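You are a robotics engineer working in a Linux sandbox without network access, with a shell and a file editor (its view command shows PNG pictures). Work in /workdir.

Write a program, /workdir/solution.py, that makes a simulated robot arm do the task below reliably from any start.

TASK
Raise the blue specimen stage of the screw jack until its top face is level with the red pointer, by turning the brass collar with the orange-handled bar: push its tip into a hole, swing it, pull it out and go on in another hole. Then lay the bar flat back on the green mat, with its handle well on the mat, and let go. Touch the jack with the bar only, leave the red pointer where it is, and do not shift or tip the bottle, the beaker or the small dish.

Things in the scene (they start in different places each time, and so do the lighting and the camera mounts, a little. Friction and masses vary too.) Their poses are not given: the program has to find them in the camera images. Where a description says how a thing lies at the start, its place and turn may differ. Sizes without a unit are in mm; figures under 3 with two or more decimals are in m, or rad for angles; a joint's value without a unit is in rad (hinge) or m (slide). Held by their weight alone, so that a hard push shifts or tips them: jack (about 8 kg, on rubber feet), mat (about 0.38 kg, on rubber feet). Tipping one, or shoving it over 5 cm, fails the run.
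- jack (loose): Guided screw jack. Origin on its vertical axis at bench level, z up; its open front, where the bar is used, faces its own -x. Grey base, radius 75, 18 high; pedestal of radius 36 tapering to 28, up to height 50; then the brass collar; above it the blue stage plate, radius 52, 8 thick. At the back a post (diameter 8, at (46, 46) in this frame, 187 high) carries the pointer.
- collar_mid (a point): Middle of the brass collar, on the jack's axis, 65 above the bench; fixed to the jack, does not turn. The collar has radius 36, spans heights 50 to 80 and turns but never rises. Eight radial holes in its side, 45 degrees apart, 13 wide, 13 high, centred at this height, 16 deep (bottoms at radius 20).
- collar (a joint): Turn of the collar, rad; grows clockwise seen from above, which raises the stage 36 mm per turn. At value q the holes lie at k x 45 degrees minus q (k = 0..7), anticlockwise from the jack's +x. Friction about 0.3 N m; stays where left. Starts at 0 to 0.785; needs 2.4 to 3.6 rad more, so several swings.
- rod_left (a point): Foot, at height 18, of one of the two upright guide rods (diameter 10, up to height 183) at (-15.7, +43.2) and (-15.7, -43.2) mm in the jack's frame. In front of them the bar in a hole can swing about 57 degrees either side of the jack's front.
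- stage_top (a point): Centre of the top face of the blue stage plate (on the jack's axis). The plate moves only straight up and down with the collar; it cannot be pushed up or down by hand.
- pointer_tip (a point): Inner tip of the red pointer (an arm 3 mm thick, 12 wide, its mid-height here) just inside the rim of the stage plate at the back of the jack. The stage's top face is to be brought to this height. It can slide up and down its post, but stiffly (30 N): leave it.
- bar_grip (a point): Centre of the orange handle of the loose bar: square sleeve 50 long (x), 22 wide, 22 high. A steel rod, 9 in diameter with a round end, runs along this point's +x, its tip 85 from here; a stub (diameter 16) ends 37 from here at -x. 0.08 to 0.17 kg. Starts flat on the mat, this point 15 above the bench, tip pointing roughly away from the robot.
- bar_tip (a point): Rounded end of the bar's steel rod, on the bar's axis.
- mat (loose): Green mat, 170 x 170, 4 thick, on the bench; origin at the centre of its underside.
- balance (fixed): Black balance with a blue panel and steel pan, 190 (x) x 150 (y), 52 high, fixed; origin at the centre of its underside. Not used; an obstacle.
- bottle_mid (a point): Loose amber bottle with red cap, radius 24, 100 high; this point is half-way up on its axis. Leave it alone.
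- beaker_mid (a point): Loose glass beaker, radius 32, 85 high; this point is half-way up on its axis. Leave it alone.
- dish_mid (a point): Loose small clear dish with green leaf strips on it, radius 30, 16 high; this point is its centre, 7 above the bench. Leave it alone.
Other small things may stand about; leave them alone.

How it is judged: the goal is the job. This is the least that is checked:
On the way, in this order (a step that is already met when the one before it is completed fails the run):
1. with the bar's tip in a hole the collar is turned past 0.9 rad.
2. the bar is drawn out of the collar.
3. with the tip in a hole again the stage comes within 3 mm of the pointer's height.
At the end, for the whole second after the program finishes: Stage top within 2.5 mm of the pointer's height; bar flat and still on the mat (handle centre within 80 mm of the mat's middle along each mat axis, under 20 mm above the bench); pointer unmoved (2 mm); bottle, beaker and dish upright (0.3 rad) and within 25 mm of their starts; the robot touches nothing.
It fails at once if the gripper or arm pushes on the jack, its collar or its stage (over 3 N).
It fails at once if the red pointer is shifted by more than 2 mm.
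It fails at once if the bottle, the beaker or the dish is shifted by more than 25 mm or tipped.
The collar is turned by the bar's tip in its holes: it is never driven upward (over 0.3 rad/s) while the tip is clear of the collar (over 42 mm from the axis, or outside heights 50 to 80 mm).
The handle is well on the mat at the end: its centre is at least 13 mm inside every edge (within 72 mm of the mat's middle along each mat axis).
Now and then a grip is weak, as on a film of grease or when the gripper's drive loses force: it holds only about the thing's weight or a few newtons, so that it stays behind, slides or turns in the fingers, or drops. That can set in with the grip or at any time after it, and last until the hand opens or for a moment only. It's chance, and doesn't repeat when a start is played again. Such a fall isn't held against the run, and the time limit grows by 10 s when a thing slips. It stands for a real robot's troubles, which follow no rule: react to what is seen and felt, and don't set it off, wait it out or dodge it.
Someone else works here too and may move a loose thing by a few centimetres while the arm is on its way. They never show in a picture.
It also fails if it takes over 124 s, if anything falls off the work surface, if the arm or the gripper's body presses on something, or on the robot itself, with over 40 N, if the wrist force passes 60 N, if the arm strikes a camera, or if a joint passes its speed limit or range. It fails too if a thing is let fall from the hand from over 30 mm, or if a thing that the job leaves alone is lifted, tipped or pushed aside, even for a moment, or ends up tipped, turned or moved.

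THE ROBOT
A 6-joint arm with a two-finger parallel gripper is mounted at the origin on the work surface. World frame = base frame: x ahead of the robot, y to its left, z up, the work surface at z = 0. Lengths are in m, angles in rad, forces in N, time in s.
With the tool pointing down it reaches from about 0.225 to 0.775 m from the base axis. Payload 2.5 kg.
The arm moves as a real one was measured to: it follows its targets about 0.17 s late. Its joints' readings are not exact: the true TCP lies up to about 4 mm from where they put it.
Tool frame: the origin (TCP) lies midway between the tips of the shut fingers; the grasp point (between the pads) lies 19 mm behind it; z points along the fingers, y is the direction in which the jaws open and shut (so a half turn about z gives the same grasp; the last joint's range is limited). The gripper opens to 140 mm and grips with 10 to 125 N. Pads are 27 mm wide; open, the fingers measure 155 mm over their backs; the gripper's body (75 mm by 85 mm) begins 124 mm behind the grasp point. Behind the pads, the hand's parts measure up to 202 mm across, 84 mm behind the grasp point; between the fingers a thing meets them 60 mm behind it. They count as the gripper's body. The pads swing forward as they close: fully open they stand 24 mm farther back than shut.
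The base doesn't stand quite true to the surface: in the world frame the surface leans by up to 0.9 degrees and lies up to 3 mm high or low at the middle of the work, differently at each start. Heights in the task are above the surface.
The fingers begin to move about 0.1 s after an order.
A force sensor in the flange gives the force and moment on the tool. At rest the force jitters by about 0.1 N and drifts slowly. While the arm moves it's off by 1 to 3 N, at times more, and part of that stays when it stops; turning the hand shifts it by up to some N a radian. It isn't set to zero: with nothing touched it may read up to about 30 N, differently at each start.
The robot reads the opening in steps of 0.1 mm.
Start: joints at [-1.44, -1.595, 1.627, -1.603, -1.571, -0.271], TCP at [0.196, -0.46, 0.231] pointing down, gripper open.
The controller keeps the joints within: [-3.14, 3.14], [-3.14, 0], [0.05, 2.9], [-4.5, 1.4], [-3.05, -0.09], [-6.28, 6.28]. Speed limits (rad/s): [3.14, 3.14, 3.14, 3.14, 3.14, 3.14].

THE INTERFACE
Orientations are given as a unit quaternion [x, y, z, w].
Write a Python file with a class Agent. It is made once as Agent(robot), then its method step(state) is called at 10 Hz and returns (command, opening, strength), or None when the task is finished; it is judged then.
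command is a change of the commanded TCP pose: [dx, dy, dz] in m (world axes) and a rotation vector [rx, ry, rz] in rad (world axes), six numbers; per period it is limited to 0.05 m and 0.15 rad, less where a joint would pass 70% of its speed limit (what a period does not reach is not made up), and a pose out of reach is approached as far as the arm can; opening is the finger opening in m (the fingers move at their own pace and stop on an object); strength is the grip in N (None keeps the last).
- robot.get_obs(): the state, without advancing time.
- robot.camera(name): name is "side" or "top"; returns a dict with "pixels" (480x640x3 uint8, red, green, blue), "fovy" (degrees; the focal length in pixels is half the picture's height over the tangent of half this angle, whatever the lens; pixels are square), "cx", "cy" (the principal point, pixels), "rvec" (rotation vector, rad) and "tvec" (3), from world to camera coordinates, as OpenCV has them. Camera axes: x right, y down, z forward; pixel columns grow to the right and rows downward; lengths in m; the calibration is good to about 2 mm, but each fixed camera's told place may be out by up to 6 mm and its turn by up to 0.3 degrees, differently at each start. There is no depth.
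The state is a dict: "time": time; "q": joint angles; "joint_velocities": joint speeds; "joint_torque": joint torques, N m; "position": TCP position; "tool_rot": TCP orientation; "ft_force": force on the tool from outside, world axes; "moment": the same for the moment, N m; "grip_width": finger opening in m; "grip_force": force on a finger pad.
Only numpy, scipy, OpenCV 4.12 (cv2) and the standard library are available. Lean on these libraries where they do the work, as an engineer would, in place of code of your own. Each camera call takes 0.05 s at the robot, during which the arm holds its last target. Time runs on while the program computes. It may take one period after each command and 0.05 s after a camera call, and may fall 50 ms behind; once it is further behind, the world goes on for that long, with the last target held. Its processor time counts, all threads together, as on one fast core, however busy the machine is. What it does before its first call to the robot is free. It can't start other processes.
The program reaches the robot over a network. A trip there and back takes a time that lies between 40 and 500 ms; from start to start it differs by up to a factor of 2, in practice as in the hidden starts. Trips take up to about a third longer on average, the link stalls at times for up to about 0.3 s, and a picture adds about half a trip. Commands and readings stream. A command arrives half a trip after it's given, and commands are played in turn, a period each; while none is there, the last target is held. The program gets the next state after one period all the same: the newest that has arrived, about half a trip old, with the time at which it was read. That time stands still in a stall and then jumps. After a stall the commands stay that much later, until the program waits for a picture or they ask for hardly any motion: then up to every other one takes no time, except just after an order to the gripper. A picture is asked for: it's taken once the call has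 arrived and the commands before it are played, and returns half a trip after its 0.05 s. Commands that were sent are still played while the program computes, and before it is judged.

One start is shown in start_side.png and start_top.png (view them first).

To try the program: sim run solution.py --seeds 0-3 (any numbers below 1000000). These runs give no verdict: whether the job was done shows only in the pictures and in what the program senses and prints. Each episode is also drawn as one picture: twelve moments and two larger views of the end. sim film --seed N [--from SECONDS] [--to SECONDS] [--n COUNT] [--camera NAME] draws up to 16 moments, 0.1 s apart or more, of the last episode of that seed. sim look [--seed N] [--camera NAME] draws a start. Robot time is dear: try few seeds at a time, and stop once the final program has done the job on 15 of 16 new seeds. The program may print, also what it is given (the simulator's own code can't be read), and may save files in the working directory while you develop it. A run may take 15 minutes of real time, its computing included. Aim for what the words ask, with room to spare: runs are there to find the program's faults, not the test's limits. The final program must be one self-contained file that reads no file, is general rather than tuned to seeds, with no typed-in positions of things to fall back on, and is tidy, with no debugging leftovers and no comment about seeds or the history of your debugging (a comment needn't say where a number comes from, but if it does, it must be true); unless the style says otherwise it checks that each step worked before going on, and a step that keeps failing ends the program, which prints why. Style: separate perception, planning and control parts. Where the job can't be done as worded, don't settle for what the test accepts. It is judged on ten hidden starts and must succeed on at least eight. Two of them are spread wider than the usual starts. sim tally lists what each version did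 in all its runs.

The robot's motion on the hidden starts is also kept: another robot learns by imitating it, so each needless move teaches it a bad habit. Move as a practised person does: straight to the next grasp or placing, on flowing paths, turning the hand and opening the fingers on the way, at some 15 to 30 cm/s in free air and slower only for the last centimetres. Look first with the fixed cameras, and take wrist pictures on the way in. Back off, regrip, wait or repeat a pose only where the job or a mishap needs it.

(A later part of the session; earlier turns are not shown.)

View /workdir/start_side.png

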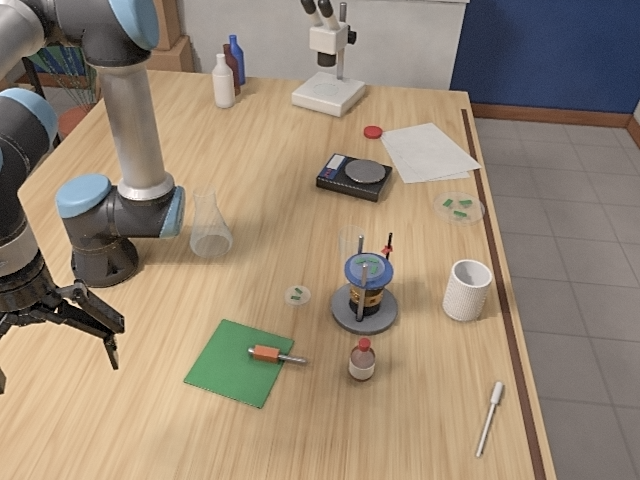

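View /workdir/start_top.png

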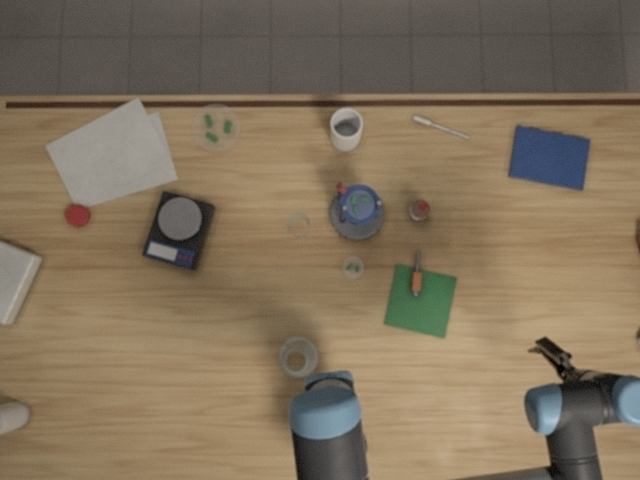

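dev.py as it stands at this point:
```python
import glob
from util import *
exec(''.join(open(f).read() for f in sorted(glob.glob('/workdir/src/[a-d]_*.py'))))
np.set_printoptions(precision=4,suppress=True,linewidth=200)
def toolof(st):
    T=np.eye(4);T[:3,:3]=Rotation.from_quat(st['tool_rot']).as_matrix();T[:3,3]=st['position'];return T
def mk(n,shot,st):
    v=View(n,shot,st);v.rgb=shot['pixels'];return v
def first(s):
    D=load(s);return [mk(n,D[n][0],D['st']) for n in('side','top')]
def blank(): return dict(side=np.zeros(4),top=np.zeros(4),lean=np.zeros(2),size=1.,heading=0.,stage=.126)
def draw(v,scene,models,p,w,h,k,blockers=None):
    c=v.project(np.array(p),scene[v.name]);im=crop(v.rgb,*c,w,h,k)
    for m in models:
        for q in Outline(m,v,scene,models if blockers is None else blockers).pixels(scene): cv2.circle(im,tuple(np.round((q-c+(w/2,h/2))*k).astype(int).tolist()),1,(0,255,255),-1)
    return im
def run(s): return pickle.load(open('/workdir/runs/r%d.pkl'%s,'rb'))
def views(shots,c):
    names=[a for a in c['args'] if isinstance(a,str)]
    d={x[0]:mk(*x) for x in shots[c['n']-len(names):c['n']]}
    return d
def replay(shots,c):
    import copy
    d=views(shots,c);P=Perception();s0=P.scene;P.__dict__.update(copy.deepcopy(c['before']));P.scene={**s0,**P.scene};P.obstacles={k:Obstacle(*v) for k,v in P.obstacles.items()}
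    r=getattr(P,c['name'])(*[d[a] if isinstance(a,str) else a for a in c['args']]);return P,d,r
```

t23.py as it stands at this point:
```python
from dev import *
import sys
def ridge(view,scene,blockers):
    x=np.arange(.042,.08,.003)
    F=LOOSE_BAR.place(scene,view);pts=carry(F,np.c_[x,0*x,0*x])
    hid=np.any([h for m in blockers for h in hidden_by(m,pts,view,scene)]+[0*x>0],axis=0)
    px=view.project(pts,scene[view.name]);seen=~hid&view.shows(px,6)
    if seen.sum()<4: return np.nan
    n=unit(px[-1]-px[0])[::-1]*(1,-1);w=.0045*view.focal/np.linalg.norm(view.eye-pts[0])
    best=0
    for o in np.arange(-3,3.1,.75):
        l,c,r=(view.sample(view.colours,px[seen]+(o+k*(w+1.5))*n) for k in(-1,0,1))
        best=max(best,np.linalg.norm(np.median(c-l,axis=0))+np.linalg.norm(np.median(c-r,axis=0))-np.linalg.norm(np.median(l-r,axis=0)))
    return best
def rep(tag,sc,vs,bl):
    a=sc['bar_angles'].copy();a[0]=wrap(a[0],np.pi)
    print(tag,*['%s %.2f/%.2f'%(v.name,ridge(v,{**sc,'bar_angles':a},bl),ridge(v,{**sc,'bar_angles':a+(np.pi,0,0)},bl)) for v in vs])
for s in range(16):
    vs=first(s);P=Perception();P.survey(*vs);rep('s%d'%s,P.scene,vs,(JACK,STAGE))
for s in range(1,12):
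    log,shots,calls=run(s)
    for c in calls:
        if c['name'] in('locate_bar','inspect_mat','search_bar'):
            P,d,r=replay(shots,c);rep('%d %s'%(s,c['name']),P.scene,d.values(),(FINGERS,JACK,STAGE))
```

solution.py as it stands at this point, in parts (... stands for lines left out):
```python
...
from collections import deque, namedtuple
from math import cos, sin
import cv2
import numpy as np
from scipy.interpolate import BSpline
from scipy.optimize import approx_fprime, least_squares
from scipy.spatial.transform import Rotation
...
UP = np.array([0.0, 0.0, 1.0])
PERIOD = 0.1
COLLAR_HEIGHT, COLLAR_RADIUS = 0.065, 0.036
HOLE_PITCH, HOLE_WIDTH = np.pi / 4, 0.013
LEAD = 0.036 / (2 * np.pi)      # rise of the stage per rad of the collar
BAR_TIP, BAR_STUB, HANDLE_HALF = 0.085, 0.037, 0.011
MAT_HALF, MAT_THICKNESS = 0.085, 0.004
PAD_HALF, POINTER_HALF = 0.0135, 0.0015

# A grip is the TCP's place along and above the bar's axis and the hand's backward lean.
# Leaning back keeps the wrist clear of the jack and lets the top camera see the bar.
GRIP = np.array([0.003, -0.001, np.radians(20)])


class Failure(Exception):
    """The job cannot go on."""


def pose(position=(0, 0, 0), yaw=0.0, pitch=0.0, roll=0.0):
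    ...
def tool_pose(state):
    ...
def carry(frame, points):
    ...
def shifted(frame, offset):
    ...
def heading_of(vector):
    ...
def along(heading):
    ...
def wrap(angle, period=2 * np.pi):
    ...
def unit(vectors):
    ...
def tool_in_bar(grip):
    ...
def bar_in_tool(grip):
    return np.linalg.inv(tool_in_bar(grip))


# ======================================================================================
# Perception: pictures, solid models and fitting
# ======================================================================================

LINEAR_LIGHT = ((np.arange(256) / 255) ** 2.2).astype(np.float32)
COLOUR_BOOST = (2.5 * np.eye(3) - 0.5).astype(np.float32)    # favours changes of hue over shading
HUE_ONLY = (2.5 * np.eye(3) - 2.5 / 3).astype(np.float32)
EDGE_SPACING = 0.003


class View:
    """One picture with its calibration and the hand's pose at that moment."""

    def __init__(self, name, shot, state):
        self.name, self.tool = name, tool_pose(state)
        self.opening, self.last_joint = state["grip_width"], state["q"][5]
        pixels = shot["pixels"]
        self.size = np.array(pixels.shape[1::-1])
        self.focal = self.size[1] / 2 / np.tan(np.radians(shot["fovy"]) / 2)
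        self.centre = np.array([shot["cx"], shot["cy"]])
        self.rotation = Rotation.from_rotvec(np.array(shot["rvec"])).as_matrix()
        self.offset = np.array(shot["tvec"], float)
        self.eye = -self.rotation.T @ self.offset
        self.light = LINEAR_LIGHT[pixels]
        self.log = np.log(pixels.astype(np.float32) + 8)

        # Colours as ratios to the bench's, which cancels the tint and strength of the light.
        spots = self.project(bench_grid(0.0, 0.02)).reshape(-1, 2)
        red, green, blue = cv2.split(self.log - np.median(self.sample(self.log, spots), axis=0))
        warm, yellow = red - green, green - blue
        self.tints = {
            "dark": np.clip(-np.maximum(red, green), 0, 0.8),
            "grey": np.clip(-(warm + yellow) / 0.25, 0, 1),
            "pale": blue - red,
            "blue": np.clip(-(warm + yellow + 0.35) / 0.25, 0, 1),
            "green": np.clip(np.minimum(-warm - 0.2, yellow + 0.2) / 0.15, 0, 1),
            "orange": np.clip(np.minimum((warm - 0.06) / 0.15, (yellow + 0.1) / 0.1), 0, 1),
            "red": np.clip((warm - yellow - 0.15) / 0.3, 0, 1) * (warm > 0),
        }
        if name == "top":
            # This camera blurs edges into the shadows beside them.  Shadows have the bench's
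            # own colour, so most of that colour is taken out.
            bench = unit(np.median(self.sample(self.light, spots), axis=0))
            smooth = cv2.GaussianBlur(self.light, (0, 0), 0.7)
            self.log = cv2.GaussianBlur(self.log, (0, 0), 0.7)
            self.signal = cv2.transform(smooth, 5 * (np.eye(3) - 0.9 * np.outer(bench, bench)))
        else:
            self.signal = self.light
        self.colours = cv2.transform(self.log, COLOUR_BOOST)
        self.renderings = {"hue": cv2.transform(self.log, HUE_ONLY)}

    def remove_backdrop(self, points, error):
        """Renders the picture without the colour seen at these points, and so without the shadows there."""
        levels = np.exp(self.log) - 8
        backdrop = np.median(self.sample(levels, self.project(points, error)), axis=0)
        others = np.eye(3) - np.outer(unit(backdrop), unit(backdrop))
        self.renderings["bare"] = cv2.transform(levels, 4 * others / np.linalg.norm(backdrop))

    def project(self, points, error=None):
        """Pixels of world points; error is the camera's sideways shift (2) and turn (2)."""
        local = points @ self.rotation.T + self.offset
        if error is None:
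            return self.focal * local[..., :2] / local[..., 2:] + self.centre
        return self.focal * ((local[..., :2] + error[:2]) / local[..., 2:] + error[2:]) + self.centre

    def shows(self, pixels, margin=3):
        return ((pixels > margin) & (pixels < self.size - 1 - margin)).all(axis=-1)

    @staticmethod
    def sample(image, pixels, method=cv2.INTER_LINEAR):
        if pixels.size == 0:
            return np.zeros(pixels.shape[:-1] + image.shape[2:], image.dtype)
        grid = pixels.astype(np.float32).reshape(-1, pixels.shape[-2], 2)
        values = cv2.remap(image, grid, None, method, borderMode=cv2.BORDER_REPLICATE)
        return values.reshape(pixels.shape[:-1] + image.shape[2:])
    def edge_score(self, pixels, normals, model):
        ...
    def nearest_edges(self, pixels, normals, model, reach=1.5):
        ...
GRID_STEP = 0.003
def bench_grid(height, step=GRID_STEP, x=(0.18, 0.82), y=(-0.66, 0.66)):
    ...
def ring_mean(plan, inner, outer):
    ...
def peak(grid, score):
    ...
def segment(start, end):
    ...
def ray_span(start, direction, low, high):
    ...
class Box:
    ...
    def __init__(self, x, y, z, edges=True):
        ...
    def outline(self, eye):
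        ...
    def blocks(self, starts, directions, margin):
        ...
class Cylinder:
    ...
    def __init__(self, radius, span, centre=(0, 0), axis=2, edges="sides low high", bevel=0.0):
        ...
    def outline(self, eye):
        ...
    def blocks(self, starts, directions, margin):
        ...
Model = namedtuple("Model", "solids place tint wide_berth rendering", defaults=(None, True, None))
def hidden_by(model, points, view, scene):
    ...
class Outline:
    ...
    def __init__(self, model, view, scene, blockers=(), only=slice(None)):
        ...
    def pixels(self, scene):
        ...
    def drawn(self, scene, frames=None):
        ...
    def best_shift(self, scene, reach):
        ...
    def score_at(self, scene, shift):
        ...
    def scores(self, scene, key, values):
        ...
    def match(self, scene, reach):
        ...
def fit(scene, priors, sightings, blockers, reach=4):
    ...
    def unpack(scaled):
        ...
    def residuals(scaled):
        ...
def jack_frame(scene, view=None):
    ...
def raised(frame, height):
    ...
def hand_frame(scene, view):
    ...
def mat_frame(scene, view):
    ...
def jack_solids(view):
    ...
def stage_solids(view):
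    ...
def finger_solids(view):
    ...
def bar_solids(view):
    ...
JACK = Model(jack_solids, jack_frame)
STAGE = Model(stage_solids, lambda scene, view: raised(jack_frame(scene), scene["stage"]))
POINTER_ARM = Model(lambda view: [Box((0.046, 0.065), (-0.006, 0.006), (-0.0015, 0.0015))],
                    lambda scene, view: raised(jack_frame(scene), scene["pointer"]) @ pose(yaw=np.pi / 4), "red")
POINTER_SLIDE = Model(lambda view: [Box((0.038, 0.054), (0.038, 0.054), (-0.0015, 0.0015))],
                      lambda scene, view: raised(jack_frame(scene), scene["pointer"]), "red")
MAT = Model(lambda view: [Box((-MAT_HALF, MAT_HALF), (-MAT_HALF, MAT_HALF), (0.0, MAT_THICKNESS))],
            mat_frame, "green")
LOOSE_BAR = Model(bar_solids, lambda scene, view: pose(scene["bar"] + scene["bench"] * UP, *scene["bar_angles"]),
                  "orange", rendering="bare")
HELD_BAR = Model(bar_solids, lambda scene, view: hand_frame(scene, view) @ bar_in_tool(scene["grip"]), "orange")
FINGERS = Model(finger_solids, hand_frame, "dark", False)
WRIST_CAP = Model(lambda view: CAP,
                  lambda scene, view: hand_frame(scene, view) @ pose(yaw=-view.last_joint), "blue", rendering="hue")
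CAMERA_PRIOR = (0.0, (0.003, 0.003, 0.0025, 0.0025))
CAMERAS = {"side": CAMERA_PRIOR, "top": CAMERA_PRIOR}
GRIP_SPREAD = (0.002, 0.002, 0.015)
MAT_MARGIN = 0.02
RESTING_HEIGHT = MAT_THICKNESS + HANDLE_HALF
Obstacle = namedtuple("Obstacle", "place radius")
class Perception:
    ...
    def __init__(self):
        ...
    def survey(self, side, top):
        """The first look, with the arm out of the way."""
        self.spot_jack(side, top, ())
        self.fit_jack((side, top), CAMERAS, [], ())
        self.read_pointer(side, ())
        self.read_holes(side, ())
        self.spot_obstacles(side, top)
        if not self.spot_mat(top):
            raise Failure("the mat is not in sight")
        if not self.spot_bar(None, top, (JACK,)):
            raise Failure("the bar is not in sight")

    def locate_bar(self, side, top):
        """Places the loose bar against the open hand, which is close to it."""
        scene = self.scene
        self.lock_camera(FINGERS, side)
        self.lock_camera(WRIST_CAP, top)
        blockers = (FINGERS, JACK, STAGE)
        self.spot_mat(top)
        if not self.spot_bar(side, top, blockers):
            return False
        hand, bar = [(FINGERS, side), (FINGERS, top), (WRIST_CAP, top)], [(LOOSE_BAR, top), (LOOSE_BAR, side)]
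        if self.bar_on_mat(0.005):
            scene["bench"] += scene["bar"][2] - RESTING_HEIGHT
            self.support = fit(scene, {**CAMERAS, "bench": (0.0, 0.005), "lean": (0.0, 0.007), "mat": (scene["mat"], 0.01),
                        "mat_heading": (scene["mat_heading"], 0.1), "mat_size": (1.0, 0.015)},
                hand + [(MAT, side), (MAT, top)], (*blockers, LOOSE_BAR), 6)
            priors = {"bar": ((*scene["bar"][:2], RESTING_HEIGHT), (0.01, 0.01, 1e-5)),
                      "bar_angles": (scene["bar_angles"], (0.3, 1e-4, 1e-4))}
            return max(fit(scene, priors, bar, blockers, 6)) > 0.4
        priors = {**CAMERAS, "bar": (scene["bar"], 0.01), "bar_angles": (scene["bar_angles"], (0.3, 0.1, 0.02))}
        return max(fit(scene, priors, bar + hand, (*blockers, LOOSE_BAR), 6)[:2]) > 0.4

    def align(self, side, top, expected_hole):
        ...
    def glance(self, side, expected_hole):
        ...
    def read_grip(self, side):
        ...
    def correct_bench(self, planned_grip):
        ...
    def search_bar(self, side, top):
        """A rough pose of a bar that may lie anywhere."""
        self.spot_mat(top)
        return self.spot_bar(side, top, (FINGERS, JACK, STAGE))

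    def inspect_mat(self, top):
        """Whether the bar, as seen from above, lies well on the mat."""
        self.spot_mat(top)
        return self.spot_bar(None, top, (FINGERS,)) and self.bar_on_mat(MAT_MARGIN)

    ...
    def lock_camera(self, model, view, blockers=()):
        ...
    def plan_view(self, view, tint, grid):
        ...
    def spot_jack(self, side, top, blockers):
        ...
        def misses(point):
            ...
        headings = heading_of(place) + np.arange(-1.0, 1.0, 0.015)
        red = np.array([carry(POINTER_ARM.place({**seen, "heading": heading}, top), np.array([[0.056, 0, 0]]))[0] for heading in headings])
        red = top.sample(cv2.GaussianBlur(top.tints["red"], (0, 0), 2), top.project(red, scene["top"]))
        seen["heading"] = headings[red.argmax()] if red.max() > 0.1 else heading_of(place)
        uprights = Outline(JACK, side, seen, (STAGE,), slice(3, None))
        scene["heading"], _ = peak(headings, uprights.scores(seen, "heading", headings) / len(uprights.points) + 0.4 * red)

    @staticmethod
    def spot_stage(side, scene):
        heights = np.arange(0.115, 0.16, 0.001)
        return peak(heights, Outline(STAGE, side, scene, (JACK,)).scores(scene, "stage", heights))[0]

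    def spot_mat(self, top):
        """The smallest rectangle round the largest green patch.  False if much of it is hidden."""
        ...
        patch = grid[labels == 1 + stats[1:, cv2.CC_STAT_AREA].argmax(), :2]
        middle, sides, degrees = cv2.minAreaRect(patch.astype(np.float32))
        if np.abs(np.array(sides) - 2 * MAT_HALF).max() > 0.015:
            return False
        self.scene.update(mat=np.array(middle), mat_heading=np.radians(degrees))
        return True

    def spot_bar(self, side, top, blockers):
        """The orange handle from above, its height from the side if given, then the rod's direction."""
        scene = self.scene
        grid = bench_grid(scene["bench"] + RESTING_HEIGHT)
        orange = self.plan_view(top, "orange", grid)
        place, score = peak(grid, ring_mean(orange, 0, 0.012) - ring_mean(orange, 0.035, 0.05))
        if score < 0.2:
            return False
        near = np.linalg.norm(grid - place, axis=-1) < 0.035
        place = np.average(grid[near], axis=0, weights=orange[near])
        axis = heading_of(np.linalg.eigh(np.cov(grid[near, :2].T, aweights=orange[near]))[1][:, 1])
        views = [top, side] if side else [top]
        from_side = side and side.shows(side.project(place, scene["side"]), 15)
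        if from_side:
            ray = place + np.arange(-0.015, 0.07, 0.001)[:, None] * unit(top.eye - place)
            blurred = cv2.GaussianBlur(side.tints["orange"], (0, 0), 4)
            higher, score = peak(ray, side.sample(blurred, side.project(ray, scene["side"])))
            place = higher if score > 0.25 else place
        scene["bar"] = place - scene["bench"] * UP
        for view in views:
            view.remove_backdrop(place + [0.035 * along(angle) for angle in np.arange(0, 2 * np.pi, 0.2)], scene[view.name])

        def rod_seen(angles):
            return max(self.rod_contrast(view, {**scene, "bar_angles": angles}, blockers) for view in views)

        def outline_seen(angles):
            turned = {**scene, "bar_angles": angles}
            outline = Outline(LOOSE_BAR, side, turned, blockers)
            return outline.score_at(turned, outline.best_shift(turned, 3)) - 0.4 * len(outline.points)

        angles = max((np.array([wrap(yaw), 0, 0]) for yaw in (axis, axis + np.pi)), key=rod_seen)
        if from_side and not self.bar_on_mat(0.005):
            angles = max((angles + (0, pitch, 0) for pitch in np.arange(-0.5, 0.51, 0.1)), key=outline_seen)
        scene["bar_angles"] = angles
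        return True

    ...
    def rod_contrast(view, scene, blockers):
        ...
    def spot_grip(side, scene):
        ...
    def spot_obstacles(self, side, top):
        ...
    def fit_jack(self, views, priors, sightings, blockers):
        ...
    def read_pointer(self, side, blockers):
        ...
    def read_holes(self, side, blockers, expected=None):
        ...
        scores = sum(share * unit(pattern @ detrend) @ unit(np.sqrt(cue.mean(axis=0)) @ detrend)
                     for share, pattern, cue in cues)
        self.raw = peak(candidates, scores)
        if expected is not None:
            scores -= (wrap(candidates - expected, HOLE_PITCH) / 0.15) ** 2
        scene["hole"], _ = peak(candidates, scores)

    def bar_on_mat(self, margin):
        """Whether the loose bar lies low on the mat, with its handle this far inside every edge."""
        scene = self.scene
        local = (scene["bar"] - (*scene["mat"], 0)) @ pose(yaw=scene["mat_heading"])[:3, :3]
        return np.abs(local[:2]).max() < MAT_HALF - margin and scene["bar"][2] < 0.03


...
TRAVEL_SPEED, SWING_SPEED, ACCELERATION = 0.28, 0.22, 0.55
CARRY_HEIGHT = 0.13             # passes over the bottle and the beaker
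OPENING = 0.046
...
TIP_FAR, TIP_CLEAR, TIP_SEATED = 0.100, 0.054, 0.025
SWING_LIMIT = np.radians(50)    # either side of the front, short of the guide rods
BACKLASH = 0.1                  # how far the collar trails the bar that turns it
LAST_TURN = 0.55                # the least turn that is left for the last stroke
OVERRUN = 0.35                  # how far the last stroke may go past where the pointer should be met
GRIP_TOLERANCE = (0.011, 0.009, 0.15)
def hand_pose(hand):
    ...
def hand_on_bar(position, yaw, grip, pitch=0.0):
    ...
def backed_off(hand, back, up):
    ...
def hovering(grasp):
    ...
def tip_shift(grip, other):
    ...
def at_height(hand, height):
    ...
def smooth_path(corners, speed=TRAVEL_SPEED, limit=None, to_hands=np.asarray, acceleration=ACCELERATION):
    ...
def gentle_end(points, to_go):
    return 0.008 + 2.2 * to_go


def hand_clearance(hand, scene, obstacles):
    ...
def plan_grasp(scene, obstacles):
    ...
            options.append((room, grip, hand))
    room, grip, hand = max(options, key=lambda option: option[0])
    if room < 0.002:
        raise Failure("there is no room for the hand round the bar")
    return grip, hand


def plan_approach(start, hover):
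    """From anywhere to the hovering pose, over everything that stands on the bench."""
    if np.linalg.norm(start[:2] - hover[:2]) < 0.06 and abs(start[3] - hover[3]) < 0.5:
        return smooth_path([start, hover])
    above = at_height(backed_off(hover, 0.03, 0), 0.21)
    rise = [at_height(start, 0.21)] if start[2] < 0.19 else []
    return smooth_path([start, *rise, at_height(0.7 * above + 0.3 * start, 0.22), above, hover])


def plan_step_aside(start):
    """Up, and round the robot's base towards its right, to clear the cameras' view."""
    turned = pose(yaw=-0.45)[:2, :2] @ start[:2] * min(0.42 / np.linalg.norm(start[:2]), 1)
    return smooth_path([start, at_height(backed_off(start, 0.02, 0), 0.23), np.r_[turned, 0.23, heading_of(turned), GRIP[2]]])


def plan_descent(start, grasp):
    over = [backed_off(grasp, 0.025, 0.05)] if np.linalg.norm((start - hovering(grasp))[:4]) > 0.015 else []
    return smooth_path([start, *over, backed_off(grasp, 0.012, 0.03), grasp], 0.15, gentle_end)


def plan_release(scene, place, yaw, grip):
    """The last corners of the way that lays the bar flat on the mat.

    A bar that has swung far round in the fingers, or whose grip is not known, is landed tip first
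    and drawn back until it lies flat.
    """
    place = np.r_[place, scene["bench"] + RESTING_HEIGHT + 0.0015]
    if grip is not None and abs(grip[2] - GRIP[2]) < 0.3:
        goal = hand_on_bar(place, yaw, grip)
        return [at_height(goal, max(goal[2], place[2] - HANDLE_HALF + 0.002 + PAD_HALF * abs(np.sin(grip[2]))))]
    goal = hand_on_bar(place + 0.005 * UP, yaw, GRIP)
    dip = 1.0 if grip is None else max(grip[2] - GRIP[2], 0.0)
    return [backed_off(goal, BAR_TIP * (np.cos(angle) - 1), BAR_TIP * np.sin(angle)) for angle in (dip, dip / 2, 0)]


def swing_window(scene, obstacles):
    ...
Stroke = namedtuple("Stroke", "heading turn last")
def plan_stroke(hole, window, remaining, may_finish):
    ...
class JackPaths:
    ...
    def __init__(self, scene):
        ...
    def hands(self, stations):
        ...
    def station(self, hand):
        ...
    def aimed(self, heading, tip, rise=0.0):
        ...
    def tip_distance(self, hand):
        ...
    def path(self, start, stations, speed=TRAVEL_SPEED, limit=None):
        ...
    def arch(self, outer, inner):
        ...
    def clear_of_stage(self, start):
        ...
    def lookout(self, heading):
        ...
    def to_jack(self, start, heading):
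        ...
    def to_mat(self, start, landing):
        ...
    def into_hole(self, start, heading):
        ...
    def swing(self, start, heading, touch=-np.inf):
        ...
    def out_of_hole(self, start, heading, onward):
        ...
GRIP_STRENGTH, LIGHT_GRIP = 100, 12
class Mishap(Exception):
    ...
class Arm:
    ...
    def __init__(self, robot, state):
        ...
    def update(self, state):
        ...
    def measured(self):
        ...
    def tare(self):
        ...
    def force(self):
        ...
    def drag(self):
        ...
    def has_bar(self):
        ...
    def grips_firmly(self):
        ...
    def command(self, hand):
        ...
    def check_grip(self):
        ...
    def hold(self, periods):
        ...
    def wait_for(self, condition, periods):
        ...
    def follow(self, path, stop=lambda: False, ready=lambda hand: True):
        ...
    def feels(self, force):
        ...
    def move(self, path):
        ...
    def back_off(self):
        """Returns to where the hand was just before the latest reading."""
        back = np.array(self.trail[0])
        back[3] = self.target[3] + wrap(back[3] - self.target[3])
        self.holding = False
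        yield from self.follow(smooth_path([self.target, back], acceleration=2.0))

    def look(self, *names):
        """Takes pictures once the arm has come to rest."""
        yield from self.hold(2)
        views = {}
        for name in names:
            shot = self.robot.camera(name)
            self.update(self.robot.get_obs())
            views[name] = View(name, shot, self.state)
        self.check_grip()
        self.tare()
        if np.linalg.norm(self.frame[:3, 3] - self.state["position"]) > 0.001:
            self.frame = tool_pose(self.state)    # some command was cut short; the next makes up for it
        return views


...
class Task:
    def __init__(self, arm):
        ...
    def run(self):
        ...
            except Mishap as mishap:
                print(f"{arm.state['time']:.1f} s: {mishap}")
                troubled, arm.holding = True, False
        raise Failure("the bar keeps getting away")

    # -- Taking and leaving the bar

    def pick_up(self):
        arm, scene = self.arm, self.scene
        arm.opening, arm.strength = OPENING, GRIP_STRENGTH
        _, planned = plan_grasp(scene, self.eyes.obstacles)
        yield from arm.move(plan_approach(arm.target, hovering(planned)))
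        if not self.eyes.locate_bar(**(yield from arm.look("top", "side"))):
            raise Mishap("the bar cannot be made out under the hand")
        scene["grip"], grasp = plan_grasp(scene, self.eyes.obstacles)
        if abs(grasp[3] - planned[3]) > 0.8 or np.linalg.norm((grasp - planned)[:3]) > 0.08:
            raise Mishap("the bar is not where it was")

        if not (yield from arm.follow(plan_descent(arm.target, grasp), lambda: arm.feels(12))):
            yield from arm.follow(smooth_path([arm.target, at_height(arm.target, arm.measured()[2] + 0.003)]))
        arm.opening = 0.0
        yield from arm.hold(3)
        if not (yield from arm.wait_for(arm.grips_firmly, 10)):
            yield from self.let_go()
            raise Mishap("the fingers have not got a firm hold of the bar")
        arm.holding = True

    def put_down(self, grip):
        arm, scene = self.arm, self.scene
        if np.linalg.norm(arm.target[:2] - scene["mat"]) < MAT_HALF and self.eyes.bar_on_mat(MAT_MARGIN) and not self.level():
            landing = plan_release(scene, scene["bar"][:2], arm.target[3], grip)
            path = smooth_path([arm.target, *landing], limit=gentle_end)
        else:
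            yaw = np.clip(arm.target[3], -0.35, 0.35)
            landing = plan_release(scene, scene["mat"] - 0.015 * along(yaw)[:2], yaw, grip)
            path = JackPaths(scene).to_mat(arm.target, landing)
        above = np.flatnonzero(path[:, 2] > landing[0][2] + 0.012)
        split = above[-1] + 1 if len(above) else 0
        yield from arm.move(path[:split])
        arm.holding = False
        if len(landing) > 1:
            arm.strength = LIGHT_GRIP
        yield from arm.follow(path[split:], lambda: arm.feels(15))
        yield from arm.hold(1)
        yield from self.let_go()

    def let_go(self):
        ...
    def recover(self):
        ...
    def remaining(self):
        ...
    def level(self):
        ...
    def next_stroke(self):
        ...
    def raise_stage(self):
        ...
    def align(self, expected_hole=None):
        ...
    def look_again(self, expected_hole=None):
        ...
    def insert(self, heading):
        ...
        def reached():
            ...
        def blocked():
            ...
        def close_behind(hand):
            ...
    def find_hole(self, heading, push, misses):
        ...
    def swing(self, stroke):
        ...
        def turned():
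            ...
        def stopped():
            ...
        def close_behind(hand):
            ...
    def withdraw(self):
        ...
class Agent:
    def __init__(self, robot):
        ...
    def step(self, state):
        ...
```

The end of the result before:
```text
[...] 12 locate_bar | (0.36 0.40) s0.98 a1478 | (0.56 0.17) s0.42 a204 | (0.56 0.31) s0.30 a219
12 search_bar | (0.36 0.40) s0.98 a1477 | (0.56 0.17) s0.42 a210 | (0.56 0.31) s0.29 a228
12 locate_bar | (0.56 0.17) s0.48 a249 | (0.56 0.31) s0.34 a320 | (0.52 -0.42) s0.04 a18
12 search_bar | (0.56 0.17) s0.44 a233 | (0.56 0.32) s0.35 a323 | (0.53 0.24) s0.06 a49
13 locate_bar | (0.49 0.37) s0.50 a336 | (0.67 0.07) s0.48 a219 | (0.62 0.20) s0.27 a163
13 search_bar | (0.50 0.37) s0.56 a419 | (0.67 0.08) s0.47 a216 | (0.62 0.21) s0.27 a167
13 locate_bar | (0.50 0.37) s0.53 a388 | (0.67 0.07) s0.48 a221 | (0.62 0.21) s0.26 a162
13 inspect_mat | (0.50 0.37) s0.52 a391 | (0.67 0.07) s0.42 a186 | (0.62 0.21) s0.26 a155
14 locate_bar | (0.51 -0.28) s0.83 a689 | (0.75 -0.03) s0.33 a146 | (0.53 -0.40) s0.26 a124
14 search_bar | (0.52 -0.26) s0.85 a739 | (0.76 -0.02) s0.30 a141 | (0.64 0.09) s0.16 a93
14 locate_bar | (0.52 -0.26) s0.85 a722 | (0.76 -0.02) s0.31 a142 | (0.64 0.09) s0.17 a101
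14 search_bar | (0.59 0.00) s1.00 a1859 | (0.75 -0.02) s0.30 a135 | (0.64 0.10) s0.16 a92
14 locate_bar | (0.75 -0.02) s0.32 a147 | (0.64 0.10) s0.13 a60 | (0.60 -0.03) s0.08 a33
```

```bash
cd /workdir && python3 - <<'E'
def sub(f,a,b):
    t=open(f).read(); assert t.count(a)==1,(f,a,t.count(a)); open(f,'w').write(t.replace(a,b))
def span(f,a,b,new):
    t=open(f).read(); i=t.index(a); j=t.index(b,i); open(f,'w').write(t[:i]+new+t[j:])
A,C,D,E_,F=['src/%s.py'%n for n in('a_head','c_models','d_plan','e_control','f_task')]
sub(A,"[0.003, -0.001,","[0.003, 0.001,")
span(C,'    def spot_bar(self','    @staticmethod\n    def rod_contrast','''    def spot_handle(self, top, around, reach):
        """The middle and the axis of the orange patch near a place, seen from above, or None."""
        scene = self.scene
        grid = bench_grid(scene["bench"] + RESTING_HEIGHT)
        orange = self.plan_view(top, "orange", grid)
        red_things = [(POINTER_ARM.place(scene, top) @ (0.058, 0, 0, 1))[:3]]
        if "bottle" in self.obstacles:
            red_things += [np.r_[self.obstacles["bottle"].place, height] for height in (0.06, 0.1)]
        for point in red_things:
            behind = point + (point - top.eye) * (grid[0, 0, 2] - point[2]) / (point[2] - top.eye[2])
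            orange *= np.linalg.norm(grid - behind, axis=-1) > 0.026
        within = np.linalg.norm(grid[..., :2] - around, axis=-1) < reach
        place, score = peak(grid, within * (ring_mean(orange, 0, 0.012) - ring_mean(orange, 0.035, 0.05)))
        if score < 0.25:
            return None
        near = np.linalg.norm(grid - place, axis=-1) < 0.035
        axis = np.linalg.eigh(np.cov(grid[near, :2].T, aweights=orange[near]))[1][:, 1]
        return np.average(grid[near], axis=0, weights=orange[near]), heading_of(axis)

    def spot_bar(self, side, top, around, reach, likely_yaw=None):
        """The handle from above, its height from the side if that is given, then the rod's direction."""
        scene, blockers = self.scene, (FINGERS, JACK, STAGE)
        handle = self.spot_handle(top, around, reach)
        if handle is None:
            return False
        place, axis = handle
        views = [top, side] if side else [top]
        if side and side.shows(side.project(place, scene["side"]), 15):
            ray = place + np.arange(-0.015, 0.07, 0.001)[:, None] * unit(top.eye - place)
            blurred = cv2.GaussianBlur(side.tints["orange"], (0, 0), 4)
            higher, score = peak(ray, side.sample(blurred, side.project(ray, scene["side"])))
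            place = higher if score > 0.25 else place
        scene["bar"] = place - scene["bench"] * UP
        ring = place + [0.035 * along(angle) for angle in np.arange(0, 2 * np.pi, 0.2)]
        for view in views:
            view.remove_backdrop(ring, scene[view.name])

        def rod_seen(angles):
            contrasts = [self.rod_contrast(view, {**scene, "bar_angles": angles}, blockers) for view in views]
            return np.minimum(contrasts, 0.5).mean() + (0 if likely_yaw is None else 0.1 * cos(angles[0] - likely_yaw))

        def outline_seen(angles):
            turned = {**scene, "bar_angles": angles}
            outline = Outline(LOOSE_BAR, side, turned, blockers)
            return outline.score_at(turned, outline.best_shift(turned, 3)) - 0.4 * len(outline.points)

        angles = max((np.array([wrap(yaw), 0, 0]) for yaw in (axis, axis + np.pi)), key=rod_seen)
        if side and not self.bar_lies_low():
            angles = max((angles + (0, pitch, 0) for pitch in np.arange(-0.5, 0.51, 0.1)), key=outline_seen)
        scene["bar_angles"] = angles
        return rod_seen(angles) > 0.22

''')
sub(C,"self.spot_bar(None, top, (JACK,))",'self.spot_bar(None, top, self.scene["mat"], 0.12, 0.0)')
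sub(C,"if not self.spot_bar(side, top, blockers):",'if not self.spot_bar(side, top, scene["bar"][:2], 0.08, scene["bar_angles"][0]):')
sub(C,"self.spot_bar(side, top, (FINGERS, JACK, STAGE))",'self.spot_bar(side, top, self.scene["mat"], np.inf)')
sub(C,'''return self.spot_bar(None, top, (FINGERS,)) and self''','''found = self.spot_bar(None, top, self.scene["mat"], 0.12, heading_of(top.tool[:3, 0]))
        return found and self''')
sub(C,'''MAT_HALF - margin and scene["bar"][2] < 0.03''','''MAT_HALF - margin and self.bar_lies_low()''')
sub(C,'''    def bar_on_mat(self''','''    def bar_lies_low(self):
        return self.scene["bar"][2] < 0.03

    def bar_on_mat(self''')
sub(C,'''"bar": (scene["bar"], 0.01), "bar_angles": (scene["bar_angles"], (0.3, 0.1, 0.02))}''','''"bar": (scene["bar"], 0.01), "bar_angles": (scene["bar_angles"], (0.3, 0.05, 0.02))}''')

span(D,'def plan_approach','def plan_step_aside','''def plan_viewpoint(scene, obstacles):
    """A hovering pose in which the arm hides neither the bar nor its own fingers from the cameras."""
    place = scene["bar"] + scene["bench"] * UP
    yaw = scene["bar_angles"][0]
    yaw = np.clip(yaw if abs(yaw) < 2 else 0.0, max(heading_of(place) - 1.1, -0.9), 0.6)
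    hand = hovering(hand_on_bar(place, yaw, GRIP))
    while hand_clearance(hand, scene, obstacles) < 0.015:
        hand = backed_off(hand, 0.005, 0.01)
    return hand


def transfer(start, hover):
    """Corners of the way between two poses above the bench, over whatever stands on it."""
    if np.linalg.norm(start[:2] - hover[:2]) < 0.07 and abs(start[3] - hover[3]) < 0.8:
        return []
    above = at_height(backed_off(hover, 0.03, 0), 0.21)
    rise = [at_height(start, 0.21)] if start[2] < 0.19 else []
    return [*rise, at_height(0.7 * above + 0.3 * start, 0.22), above]


def plan_approach(start, hover):
    return smooth_path([start, *transfer(start, hover), hover])


''')
span(D,'def plan_descent','def plan_release','''def plan_descent(start, grasp):
    over = [backed_off(grasp, 0.025, 0.05)] if np.linalg.norm((start - hovering(grasp))[:4]) > 0.015 else []
    return smooth_path([start, *transfer(start, hovering(grasp)), *over, backed_off(grasp, 0.012, 0.03), grasp], limit=gentle_end)


''')
sub(D,"0.008 + 2.2 * to_go","0.006 + 2.2 * to_go")
span(F,'    def pick_up(self)','    def put_down','''    def pick_up(self):
        arm, scene, eyes = self.arm, self.scene, self.eyes
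        arm.opening, arm.strength = OPENING, GRIP_STRENGTH
        yield from arm.move(plan_approach(arm.target, plan_viewpoint(scene, eyes.obstacles)))
        if not eyes.locate_bar(**(yield from arm.look("top", "side"))):
            raise Mishap("the bar is not where it was")
        scene["grip"], grasp = plan_grasp(scene, eyes.obstacles)
        if eyes.bar_lies_low() and not eyes.bar_on_mat(0.005):
            yield from self.feel_for_bench(grasp)
        elif not (yield from arm.follow(plan_descent(arm.target, grasp), lambda: arm.feels(12))):
            yield from arm.ease_up(0.003)

        arm.opening = 0.0
        yield from arm.hold(3)
        if not (yield from arm.wait_for(arm.grips_firmly, 10)):
            yield from self.let_go()
            raise Mishap("the fingers have not got a firm hold of the bar")
        if arm.feels(18):
            yield from arm.ease_up(0.004)
        arm.holding = True

    def feel_for_bench(self, grasp):
        """Off the mat the cameras do not give the height well enough, so the finger tips find it."""
        arm = self.arm
        above = at_height(grasp, max(grasp[2], self.scene["bench"] + HANDLE_HALF))
        yield from arm.move(plan_descent(arm.target, above))
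        yield from arm.hold(4)
        arm.tare()
        if not (yield from arm.follow(smooth_path([above, backed_off(above, 0, -0.018)], 0.004), lambda: arm.feels(3))):
            yield from arm.ease_up(0.006)

''')
sub(E_,'''    def look(self''','''    def ease_up(self, rise):
        """Rises from where the hand has met the surface, and waits for the pressure to go."""
        yield from self.follow(smooth_path([self.target, at_height(self.target, self.measured()[2] + rise)]))
        yield from self.hold(4)

    def look(self''')
E
python3 t23.py >/dev/null 2>&1; cat > t28.py <<'E'
from dev import *
import sys
for s in range(16):
    vs=first(s);P=Perception();P.survey(*vs);print(s,P.scene['bar'].round(3),P.scene['bar_angles'][0].round(2),end=' | ')
for s in map(int,sys.argv[1:]):
    log,shots,calls=run(s)
    for c in calls:
        if c['name'] in('locate_bar','inspect_mat','search_bar'):
            P,d,r=replay(shots,c);print(s,c['name'],r,c['result'],P.scene['bar'],P.scene['bar_angles'],c['after']['bar_angles'])
E
python3 t28.py 5 6 7 8 9 10 11 12 13 14
```

```text
0 [0.525 0.264 0.015] 0.22 | 1 [ 0.522 -0.263  0.015] 0.56 | 2 [0.394 0.199 0.015] -0.32 | 3 [ 0.388 -0.316  0.015] -0.31 | 4 [0.475 0.258 0.015] 0.02 | 5 [0.389 0.268 0.015] 0.53 | 6 [ 0.496 -0.24   0.015] -0.1 | 7 [ 0.416 -0.343  0.015] 0.31 | 8 [ 0.524 -0.36   0.015] 0.53 | 9 [ 0.421 -0.447  0.015] -0.18 | 10 [ 0.448 -0.413  0.015] 0.02 | 11 [0.491 0.17  0.015] -0.07 | 12 [0.533 0.436 0.015] -0.65 | 13 [0.495 0.369 0.015] 0.62 | 14 [ 0.51  -0.28   0.015] 1.12 | 15 [ 0.489 -0.454  0.015] 0.56 | 5 locate_bar True True [0.3813 0.2794 0.015 ] [ 0.5414 -0.      0.    ] [ 0.4801  0.     -0.    ]
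5 inspect_mat True True [0.4119 0.2765 0.015 ] [-0.3451  0.      0.    ] [-0.3451  0.      0.    ]
6 locate_bar True True [ 0.4939 -0.2313  0.015 ] [-0.1203  0.     -0.    ] [-0.0792  0.      0.    ]
6 inspect_mat True True [ 0.4618 -0.1996  0.015 ] [-0.353  0.     0.   ] [-0.353  0.     0.   ]
7 locate_bar True True [ 0.4215 -0.3295  0.015 ] [ 0.3103  0.     -0.    ] [ 0.2836 -0.     -0.    ]
7 inspect_mat True True [ 0.385  -0.3675  0.015 ] [-0.3657  0.      0.    ] [-0.3657  0.      0.    ]
8 locate_bar True True [ 0.5287 -0.3513  0.015 ] [ 0.5509  0.     -0.    ] [-2.6217  0.      0.    ]
8 search_bar True True [ 0.5295 -0.3501  0.0179] [0.547 0.    0.   ] [-2.5946  0.      0.    ]
8 locate_bar True True [ 0.5285 -0.3536  0.015 ] [ 0.5238  0.     -0.    ] [0.5512 0.     0.    ]
8 search_bar True True [ 0.5285 -0.3495  0.015 ] [0.5462 0.     0.    ] [0.5462 0.     0.    ]
8 locate_bar True True [ 0.5277 -0.3508  0.015 ] [ 0.5401  0.     -0.    ] [0.524 0.    0.   ]
8 inspect_mat True True [ 0.5456 -0.3494  0.015 ] [-0.1552  0.      0.    ] [-0.1552  0.      0.    ]
9 locate_bar True True [ 0.4228 -0.4436  0.015 ] [-0.1722  0.     -0.    ] [-0.1561 -0.      0.    ]
9 inspect_mat True True [ 0.4036 -0.4612  0.015 ] [-0.1458  0.      0.    ] [-0.1458  0.      0.    ]
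10 locate_bar True True [ 0.4494 -0.4071  0.015 ] [ 0.0349 -0.     -0.    ] [0.0181 0.     0.    ]
10 inspect_mat True True [ 0.4417 -0.4144  0.015 ] [-0.2022  0.      0.    ] [-0.2022  0.      0.    ]
11 locate_bar True True [0.4927 0.1836 0.015 ] [-0.0696 -0.      0.    ] [-0.0625 -0.     -0.    ]
11 inspect_mat True True [0.4351 0.2415 0.015 ] [-0.3339  0.      0.    ] [-0.3339  0.      0.    ]
12 locate_bar True True [0.5357 0.4354 0.015 ] [-0.631 -0.     0.   ] [-0.631 -0.     0.   ]
12 search_bar True True [0.3617 0.4032 0.0033] [-0.4267  0.      0.    ] [-0.4267 -0.1     0.    ]
12 locate_bar True True [0.3611 0.4043 0.0006] [-0.4278  0.0064 -0.0068] [2.7642 0.1172 0.0044]
12 search_bar True True [0.3605 0.4012 0.0033] [-0.4579  0.      0.    ] [2.6837 0.2    0.    ]
12 locate_bar False False [0.3605 0.4012 0.0033] [2.6837 0.2    0.    ] [ 2.4582 -0.245  -0.0018]
12 search_bar False True [0.5665 0.1566 0.024 ] [ 2.4582 -0.245  -0.0018] [ 2.328 -0.4    0.   ]
13 locate_bar True True [0.4855 0.3798 0.015 ] [ 0.5863 -0.      0.    ] [ 0.5863 -0.      0.    ]
13 search_bar True True [0.4991 0.3705 0.0179] [-0.3382  0.      0.    ] [-0.3382  0.      0.    ]
13 locate_bar True True [0.4976 0.3718 0.015 ] [-0.3494 -0.      0.    ] [-0.3494 -0.      0.    ]
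13 inspect_mat True True [0.4991 0.3667 0.015 ] [-0.3427  0.      0.    ] [-0.3427  0.      0.    ]
14 locate_bar True True [ 0.516  -0.2727  0.015 ] [ 1.0905  0.     -0.    ] [ 1.0905  0.     -0.    ]
14 search_bar True True [ 0.5165 -0.2713  0.0062] [1.2776 0.     0.    ] [1.2776 0.     0.    ]
14 locate_bar True True [ 0.5177 -0.2683  0.015 ] [ 1.2514  0.     -0.    ] [ 1.2514  0.     -0.    ]
14 search_bar True True [0.5929 0.0031 0.015 ] [-0.8982  0.      0.    ] [-0.8982 -0.      0.    ]
14 locate_bar False True [0.5929 0.0031 0.015 ] [-0.8982 -0.      0.    ] [ 2.9739  0.0002 -0.0003]
```

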